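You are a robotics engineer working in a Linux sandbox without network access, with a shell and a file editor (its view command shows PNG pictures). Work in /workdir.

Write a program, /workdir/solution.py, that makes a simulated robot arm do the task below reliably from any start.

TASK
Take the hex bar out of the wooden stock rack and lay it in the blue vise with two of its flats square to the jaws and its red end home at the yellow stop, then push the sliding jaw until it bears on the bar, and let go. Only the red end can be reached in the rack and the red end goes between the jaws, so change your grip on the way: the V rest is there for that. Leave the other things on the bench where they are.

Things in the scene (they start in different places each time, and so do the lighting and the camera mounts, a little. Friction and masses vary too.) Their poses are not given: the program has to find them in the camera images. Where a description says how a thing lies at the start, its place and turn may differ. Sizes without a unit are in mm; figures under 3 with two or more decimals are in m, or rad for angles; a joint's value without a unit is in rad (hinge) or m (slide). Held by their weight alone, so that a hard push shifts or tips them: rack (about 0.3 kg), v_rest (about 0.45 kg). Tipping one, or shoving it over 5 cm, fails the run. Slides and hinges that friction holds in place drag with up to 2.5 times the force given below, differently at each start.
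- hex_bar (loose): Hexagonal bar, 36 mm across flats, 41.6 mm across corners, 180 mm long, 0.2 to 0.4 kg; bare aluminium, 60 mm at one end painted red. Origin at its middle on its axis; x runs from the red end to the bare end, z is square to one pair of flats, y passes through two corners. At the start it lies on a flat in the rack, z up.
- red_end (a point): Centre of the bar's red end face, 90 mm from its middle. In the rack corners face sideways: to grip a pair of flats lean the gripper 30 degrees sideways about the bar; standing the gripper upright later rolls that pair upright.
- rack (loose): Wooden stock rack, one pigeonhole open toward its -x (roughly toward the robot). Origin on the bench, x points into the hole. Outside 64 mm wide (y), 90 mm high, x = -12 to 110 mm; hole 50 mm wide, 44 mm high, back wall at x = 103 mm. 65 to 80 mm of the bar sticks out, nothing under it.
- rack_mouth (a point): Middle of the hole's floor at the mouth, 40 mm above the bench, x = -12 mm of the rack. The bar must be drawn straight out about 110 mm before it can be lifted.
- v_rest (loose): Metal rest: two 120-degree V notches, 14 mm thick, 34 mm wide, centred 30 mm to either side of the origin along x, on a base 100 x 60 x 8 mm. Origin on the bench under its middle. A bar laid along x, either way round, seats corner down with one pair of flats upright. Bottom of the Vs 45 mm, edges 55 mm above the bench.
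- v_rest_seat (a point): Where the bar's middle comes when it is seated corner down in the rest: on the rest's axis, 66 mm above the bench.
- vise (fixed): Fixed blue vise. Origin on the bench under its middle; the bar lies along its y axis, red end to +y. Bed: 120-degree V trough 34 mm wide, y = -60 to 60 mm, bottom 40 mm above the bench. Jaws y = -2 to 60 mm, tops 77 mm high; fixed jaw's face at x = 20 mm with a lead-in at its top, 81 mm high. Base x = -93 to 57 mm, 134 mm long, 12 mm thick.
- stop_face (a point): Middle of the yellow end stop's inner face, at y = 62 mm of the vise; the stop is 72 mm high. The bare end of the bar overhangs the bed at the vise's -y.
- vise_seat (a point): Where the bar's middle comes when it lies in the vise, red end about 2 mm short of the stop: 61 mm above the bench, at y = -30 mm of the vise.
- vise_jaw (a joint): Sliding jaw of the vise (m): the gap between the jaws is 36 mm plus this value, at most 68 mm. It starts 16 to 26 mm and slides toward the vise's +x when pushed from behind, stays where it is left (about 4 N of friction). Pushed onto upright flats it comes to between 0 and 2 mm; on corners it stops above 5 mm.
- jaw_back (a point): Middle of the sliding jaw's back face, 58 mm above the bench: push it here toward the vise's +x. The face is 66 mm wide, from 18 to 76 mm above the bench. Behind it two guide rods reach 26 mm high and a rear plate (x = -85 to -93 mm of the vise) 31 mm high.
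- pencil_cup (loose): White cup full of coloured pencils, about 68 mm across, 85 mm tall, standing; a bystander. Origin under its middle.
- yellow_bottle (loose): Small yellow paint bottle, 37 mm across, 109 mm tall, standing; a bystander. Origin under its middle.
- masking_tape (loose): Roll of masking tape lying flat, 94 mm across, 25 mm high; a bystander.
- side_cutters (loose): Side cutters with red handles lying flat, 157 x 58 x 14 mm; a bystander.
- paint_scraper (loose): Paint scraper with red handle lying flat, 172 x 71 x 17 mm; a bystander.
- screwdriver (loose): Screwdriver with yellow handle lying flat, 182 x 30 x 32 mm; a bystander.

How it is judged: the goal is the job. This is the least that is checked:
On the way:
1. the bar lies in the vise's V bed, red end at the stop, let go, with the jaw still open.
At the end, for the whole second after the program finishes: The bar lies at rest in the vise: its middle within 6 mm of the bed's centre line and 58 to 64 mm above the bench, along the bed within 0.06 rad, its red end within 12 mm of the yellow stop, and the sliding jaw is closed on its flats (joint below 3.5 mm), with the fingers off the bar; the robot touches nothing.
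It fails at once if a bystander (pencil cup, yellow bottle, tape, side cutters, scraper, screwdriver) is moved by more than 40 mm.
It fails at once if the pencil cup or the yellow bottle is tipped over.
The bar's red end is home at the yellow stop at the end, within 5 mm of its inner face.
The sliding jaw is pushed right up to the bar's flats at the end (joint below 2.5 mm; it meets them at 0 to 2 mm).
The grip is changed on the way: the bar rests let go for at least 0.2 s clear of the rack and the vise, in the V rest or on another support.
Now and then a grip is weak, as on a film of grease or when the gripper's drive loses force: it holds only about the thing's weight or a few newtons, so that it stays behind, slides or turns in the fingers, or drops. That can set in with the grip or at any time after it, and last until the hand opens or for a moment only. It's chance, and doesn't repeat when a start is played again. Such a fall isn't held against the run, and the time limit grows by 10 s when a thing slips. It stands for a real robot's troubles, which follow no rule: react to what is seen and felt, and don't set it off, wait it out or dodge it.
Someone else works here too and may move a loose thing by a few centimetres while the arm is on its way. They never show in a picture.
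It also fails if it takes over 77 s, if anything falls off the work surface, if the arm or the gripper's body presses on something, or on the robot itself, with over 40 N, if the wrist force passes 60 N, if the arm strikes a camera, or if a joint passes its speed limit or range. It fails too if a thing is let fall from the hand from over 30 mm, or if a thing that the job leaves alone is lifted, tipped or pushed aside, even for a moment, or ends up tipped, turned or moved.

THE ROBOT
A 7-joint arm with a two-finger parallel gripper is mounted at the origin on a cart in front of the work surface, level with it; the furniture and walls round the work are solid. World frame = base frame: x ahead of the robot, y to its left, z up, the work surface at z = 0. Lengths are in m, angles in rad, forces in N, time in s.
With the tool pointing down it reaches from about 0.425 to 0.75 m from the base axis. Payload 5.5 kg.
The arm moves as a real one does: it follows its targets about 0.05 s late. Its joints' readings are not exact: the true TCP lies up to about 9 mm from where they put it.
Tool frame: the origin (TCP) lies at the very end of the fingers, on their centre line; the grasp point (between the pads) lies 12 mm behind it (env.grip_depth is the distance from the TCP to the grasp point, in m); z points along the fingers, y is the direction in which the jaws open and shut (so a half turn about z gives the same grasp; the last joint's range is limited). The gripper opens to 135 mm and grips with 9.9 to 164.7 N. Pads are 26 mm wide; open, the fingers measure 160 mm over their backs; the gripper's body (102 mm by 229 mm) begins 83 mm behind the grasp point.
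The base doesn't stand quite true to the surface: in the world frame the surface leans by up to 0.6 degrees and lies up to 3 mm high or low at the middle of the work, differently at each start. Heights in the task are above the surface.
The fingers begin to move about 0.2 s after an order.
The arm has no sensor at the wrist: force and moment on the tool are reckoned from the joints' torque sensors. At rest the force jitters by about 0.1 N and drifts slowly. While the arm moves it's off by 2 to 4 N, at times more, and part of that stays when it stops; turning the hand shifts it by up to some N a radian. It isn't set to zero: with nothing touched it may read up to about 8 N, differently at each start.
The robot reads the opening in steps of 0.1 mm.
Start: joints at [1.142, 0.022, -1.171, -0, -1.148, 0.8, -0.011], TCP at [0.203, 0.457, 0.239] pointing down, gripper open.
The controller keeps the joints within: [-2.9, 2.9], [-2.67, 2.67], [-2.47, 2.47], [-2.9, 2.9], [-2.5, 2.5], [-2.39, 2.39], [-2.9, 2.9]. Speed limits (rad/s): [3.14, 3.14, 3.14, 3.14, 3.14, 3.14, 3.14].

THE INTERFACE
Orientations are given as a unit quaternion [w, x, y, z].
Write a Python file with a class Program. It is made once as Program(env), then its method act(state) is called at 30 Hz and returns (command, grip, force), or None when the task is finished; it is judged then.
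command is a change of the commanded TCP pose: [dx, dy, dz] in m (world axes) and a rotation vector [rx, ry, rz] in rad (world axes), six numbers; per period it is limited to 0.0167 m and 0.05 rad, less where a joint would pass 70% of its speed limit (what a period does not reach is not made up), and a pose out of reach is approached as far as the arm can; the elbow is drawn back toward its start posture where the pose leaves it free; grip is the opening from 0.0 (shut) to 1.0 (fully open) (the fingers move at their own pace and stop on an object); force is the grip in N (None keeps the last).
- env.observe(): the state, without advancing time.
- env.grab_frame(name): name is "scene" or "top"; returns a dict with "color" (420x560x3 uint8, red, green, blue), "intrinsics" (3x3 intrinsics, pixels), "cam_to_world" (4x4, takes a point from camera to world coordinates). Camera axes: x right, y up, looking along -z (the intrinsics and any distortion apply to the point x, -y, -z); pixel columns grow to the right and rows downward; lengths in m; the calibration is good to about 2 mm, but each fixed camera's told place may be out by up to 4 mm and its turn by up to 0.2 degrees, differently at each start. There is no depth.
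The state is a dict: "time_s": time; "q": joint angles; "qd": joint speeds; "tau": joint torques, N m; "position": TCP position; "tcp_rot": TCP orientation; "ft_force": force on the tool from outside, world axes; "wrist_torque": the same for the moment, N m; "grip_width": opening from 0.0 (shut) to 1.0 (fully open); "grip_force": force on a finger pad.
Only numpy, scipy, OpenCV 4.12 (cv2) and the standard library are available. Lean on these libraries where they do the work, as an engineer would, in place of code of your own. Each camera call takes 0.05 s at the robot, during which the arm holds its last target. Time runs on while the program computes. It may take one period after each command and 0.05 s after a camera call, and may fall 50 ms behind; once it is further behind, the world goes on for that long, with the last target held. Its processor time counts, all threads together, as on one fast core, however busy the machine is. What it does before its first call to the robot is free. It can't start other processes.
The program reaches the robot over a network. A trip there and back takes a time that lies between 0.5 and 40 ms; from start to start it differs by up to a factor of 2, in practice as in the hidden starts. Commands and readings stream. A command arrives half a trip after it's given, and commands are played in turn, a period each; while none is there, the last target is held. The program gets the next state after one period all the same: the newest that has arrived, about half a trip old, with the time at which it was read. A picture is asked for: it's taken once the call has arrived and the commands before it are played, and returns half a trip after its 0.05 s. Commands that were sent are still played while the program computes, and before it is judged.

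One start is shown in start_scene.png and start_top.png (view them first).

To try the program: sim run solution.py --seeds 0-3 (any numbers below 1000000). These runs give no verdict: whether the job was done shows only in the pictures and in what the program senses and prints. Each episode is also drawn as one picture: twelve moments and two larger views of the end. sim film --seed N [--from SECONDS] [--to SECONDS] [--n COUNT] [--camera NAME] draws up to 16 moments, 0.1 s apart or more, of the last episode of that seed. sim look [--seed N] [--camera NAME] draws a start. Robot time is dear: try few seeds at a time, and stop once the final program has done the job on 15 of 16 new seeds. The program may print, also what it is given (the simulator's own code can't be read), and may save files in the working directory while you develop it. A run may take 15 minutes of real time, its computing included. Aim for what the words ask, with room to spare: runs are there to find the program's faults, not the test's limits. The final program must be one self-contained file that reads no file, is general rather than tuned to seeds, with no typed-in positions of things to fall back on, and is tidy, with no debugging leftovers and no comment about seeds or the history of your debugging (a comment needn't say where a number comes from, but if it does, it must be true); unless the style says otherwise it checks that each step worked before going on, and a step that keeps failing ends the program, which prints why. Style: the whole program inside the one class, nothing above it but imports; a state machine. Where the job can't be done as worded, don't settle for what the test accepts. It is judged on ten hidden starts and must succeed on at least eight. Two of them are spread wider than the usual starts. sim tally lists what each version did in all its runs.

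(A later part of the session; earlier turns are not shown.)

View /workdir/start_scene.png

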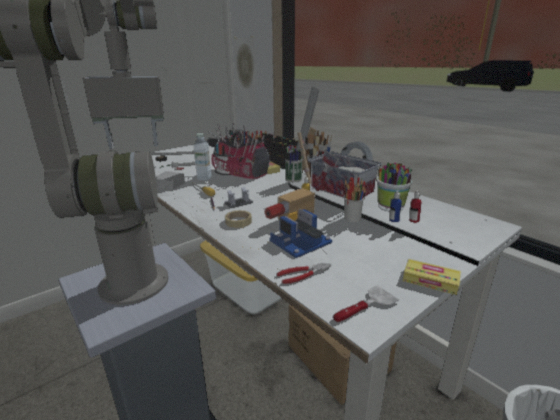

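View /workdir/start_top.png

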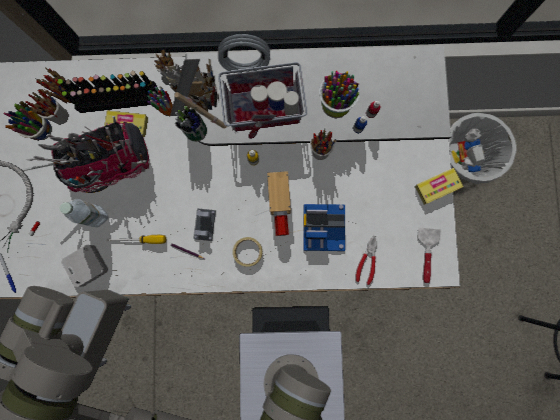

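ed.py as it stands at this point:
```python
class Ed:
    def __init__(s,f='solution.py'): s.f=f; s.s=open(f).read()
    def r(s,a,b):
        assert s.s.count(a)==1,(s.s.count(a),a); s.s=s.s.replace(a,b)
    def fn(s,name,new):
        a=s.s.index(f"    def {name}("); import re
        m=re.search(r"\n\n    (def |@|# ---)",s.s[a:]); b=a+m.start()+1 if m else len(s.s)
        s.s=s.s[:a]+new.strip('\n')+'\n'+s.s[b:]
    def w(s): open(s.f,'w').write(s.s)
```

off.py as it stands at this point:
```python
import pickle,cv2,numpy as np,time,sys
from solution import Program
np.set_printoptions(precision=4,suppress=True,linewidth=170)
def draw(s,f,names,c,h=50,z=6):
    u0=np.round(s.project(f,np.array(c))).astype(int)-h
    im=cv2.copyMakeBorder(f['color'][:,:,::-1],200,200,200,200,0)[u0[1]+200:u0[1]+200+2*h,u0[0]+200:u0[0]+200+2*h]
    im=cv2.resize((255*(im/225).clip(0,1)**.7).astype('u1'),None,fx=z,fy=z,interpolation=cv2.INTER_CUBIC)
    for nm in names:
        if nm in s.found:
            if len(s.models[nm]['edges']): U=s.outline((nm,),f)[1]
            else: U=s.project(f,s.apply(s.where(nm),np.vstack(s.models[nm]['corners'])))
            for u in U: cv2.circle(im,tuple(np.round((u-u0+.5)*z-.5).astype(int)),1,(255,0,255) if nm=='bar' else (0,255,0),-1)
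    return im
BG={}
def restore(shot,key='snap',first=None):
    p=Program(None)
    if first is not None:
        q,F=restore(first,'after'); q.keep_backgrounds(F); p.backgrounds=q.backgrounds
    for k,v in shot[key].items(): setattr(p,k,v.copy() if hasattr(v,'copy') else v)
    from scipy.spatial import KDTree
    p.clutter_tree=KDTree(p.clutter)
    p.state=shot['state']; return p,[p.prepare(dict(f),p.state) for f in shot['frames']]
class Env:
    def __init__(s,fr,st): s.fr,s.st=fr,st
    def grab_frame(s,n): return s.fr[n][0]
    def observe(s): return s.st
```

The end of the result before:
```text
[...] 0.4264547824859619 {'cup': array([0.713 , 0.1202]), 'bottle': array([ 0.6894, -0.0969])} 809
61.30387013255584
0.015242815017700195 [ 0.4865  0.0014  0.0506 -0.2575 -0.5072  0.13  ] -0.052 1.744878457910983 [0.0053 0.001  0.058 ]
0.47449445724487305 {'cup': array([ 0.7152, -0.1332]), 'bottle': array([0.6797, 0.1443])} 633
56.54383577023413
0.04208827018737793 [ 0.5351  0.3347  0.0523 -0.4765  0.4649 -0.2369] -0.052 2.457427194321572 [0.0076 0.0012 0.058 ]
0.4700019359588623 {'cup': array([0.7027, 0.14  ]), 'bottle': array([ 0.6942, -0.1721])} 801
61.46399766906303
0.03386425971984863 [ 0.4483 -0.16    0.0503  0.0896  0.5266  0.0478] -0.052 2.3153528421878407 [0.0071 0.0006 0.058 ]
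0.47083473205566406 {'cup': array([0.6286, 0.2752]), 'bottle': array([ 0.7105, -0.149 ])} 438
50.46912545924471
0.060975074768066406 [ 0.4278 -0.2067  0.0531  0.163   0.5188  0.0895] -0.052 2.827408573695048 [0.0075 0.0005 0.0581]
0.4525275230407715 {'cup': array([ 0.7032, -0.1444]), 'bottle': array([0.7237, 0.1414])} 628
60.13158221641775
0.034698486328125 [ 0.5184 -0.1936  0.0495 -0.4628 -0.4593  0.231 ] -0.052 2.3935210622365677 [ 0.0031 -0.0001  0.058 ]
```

```bash
cd /workdir; python3 - <<'E'
from ed import Ed
e=Ed()
e.r("ramp(np.maximum(g, b) / r, 0.72, 0.55)","ramp(np.maximum(g, b) / r, 0.8, 0.65)")
e.fn("has_moved",'''
    def has_moved(self, name, frames):
        """Whether the edges that a thing showed when it was last found are gone or elsewhere."""
        def steps(frame, pixels, normals):
            step = self.gradient(frame, pixels, normals).mean(axis=2)
            return step / (np.abs(step) + 10)

        shifts = np.mgrid[-12:13, -12:13].reshape(2, -1).T
        near = np.abs(shifts).max(axis=1) <= 1
        here = elsewhere = total = 0.0
        earlier_frames, earlier_x = self.sightings[name]
        for frame, earlier in zip(frames, earlier_frames):
            [(_, points)], pixels, normals = self.outline((name,), frame)
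            if len(pixels):
                then = self.project(earlier, self.apply(self.where(name, earlier_x), points), earlier_x)
                expected = steps(earlier, then[:, None], normals)[:, 0]
                scores = expected @ steps(frame, pixels[:, None] + shifts, normals)
                here += scores[near].max()
                elsewhere += scores[~near].max()
                total += expected @ expected
        self.margin = (here / (total + 1e-9), elsewhere / (total + 1e-9), total)
        return total > 6 and (here < 0.35 * total or elsewhere > here + 0.08 * total)
''')
e.fn("contrast",'''
    def gradient(self, frame, pixels, normals):
        """The colour gradient along each row's normal at that row's pixels."""
        x, y = normals.T[:, :, None, None].astype(np.float32)
        return self.sample(frame["gx"], pixels) * x + self.sample(frame["gy"], pixels) * y

    def contrast(self, frame, pixels, normals):
        gradient = self.gradient(frame, pixels, normals)
        return np.sqrt(np.einsum("ijk,ijk->ij", gradient, gradient))
''')
e.r("self.bystanders, self.backgrounds = {}, {}","self.bystanders, self.backgrounds, self.sightings = {}, {}, {}")
e.r('''        self.fit([self.HAND], frames)
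        if self.holding:
            return "carry"
''','''        self.fit([self.HAND], frames)
        self.sightings = {name: (frames, self.x.copy()) for name in ("rack", "rest")}
        if self.holding:
            return "carry"
''')
e.r('self.has_moved(("rest",), frames)','self.has_moved("rest", frames)')
e.r('self.has_moved((name,), frames)','self.has_moved(name, frames)')
e.r('self.support == "rack" and self.has_moved(group, frames)','self.support == "rack" and self.has_moved("rack", frames)')
e.w()
E
cat > t9.py <<'E'
from off import *
rng=np.random.default_rng(0)
for r in sys.argv[1:]:
  log,shots,msgs=pickle.load(open(f'data/run{r}.pkl','rb')); o=[]
  q,F0=restore(shots[0],'after')
  for i,sh in enumerate(shots[1:20],1):
    p,F=restore(sh); p.sightings={n:(F0,q.x) for n in('rack','rest')}
    h=p.where('hand')[:2,3]
    for n in('rack','rest'):
      if np.linalg.norm(h-p.where(n)[:2,3])<.11 and (p.holding==(n=='rest')):
        m=p.has_moved(n,F); mg=p.margin; x=p.x.copy(); hit=0
        for k in range(12):
            a=rng.uniform(0,6.28); p.x=x.copy(); p.x[p.SLOTS[n]]+=np.r_[rng.uniform(.012,.04)*np.array([np.cos(a),np.sin(a)]),rng.normal()*.1]; hit+=p.has_moved(n,F)
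        p.x=x; o.append('%d:%s%s %.2f/%.2f n%.0f hit%d'%((i,n,'!' if m else '')+mg+(hit,)))
  print(r,' | '.join(o))
E
python3 t9.py 0 1 2 3
```

```text
0 1:rack 0.95/0.77 n90 hit12 | 2:rack 0.96/0.74 n76 hit12 | 6:rest 0.88/0.71 n42 hit12 | 9:rest 0.85/0.68 n40 hit11 | 17:rest 0.72/0.58 n40 hit12 | 18:rest 0.67/0.63 n56 hit12
1 1:rack 1.01/0.79 n65 hit12 | 2:rack 1.01/0.81 n62 hit12 | 6:rest 0.80/0.67 n66 hit12 | 12:rest 0.76/0.58 n46 hit12
2 1:rack 0.90/0.72 n93 hit12 | 2:rack 0.96/0.77 n78 hit12 | 6:rest 0.84/0.68 n43 hit11 | 9:rest 0.85/0.65 n44 hit10
3 1:rack 0.95/0.78 n113 hit12 | 2:rack 0.91/0.79 n104 hit12 | 6:rest 0.69/0.54 n48 hit12 | 9:rest 0.67/0.50 n48 hit11
```

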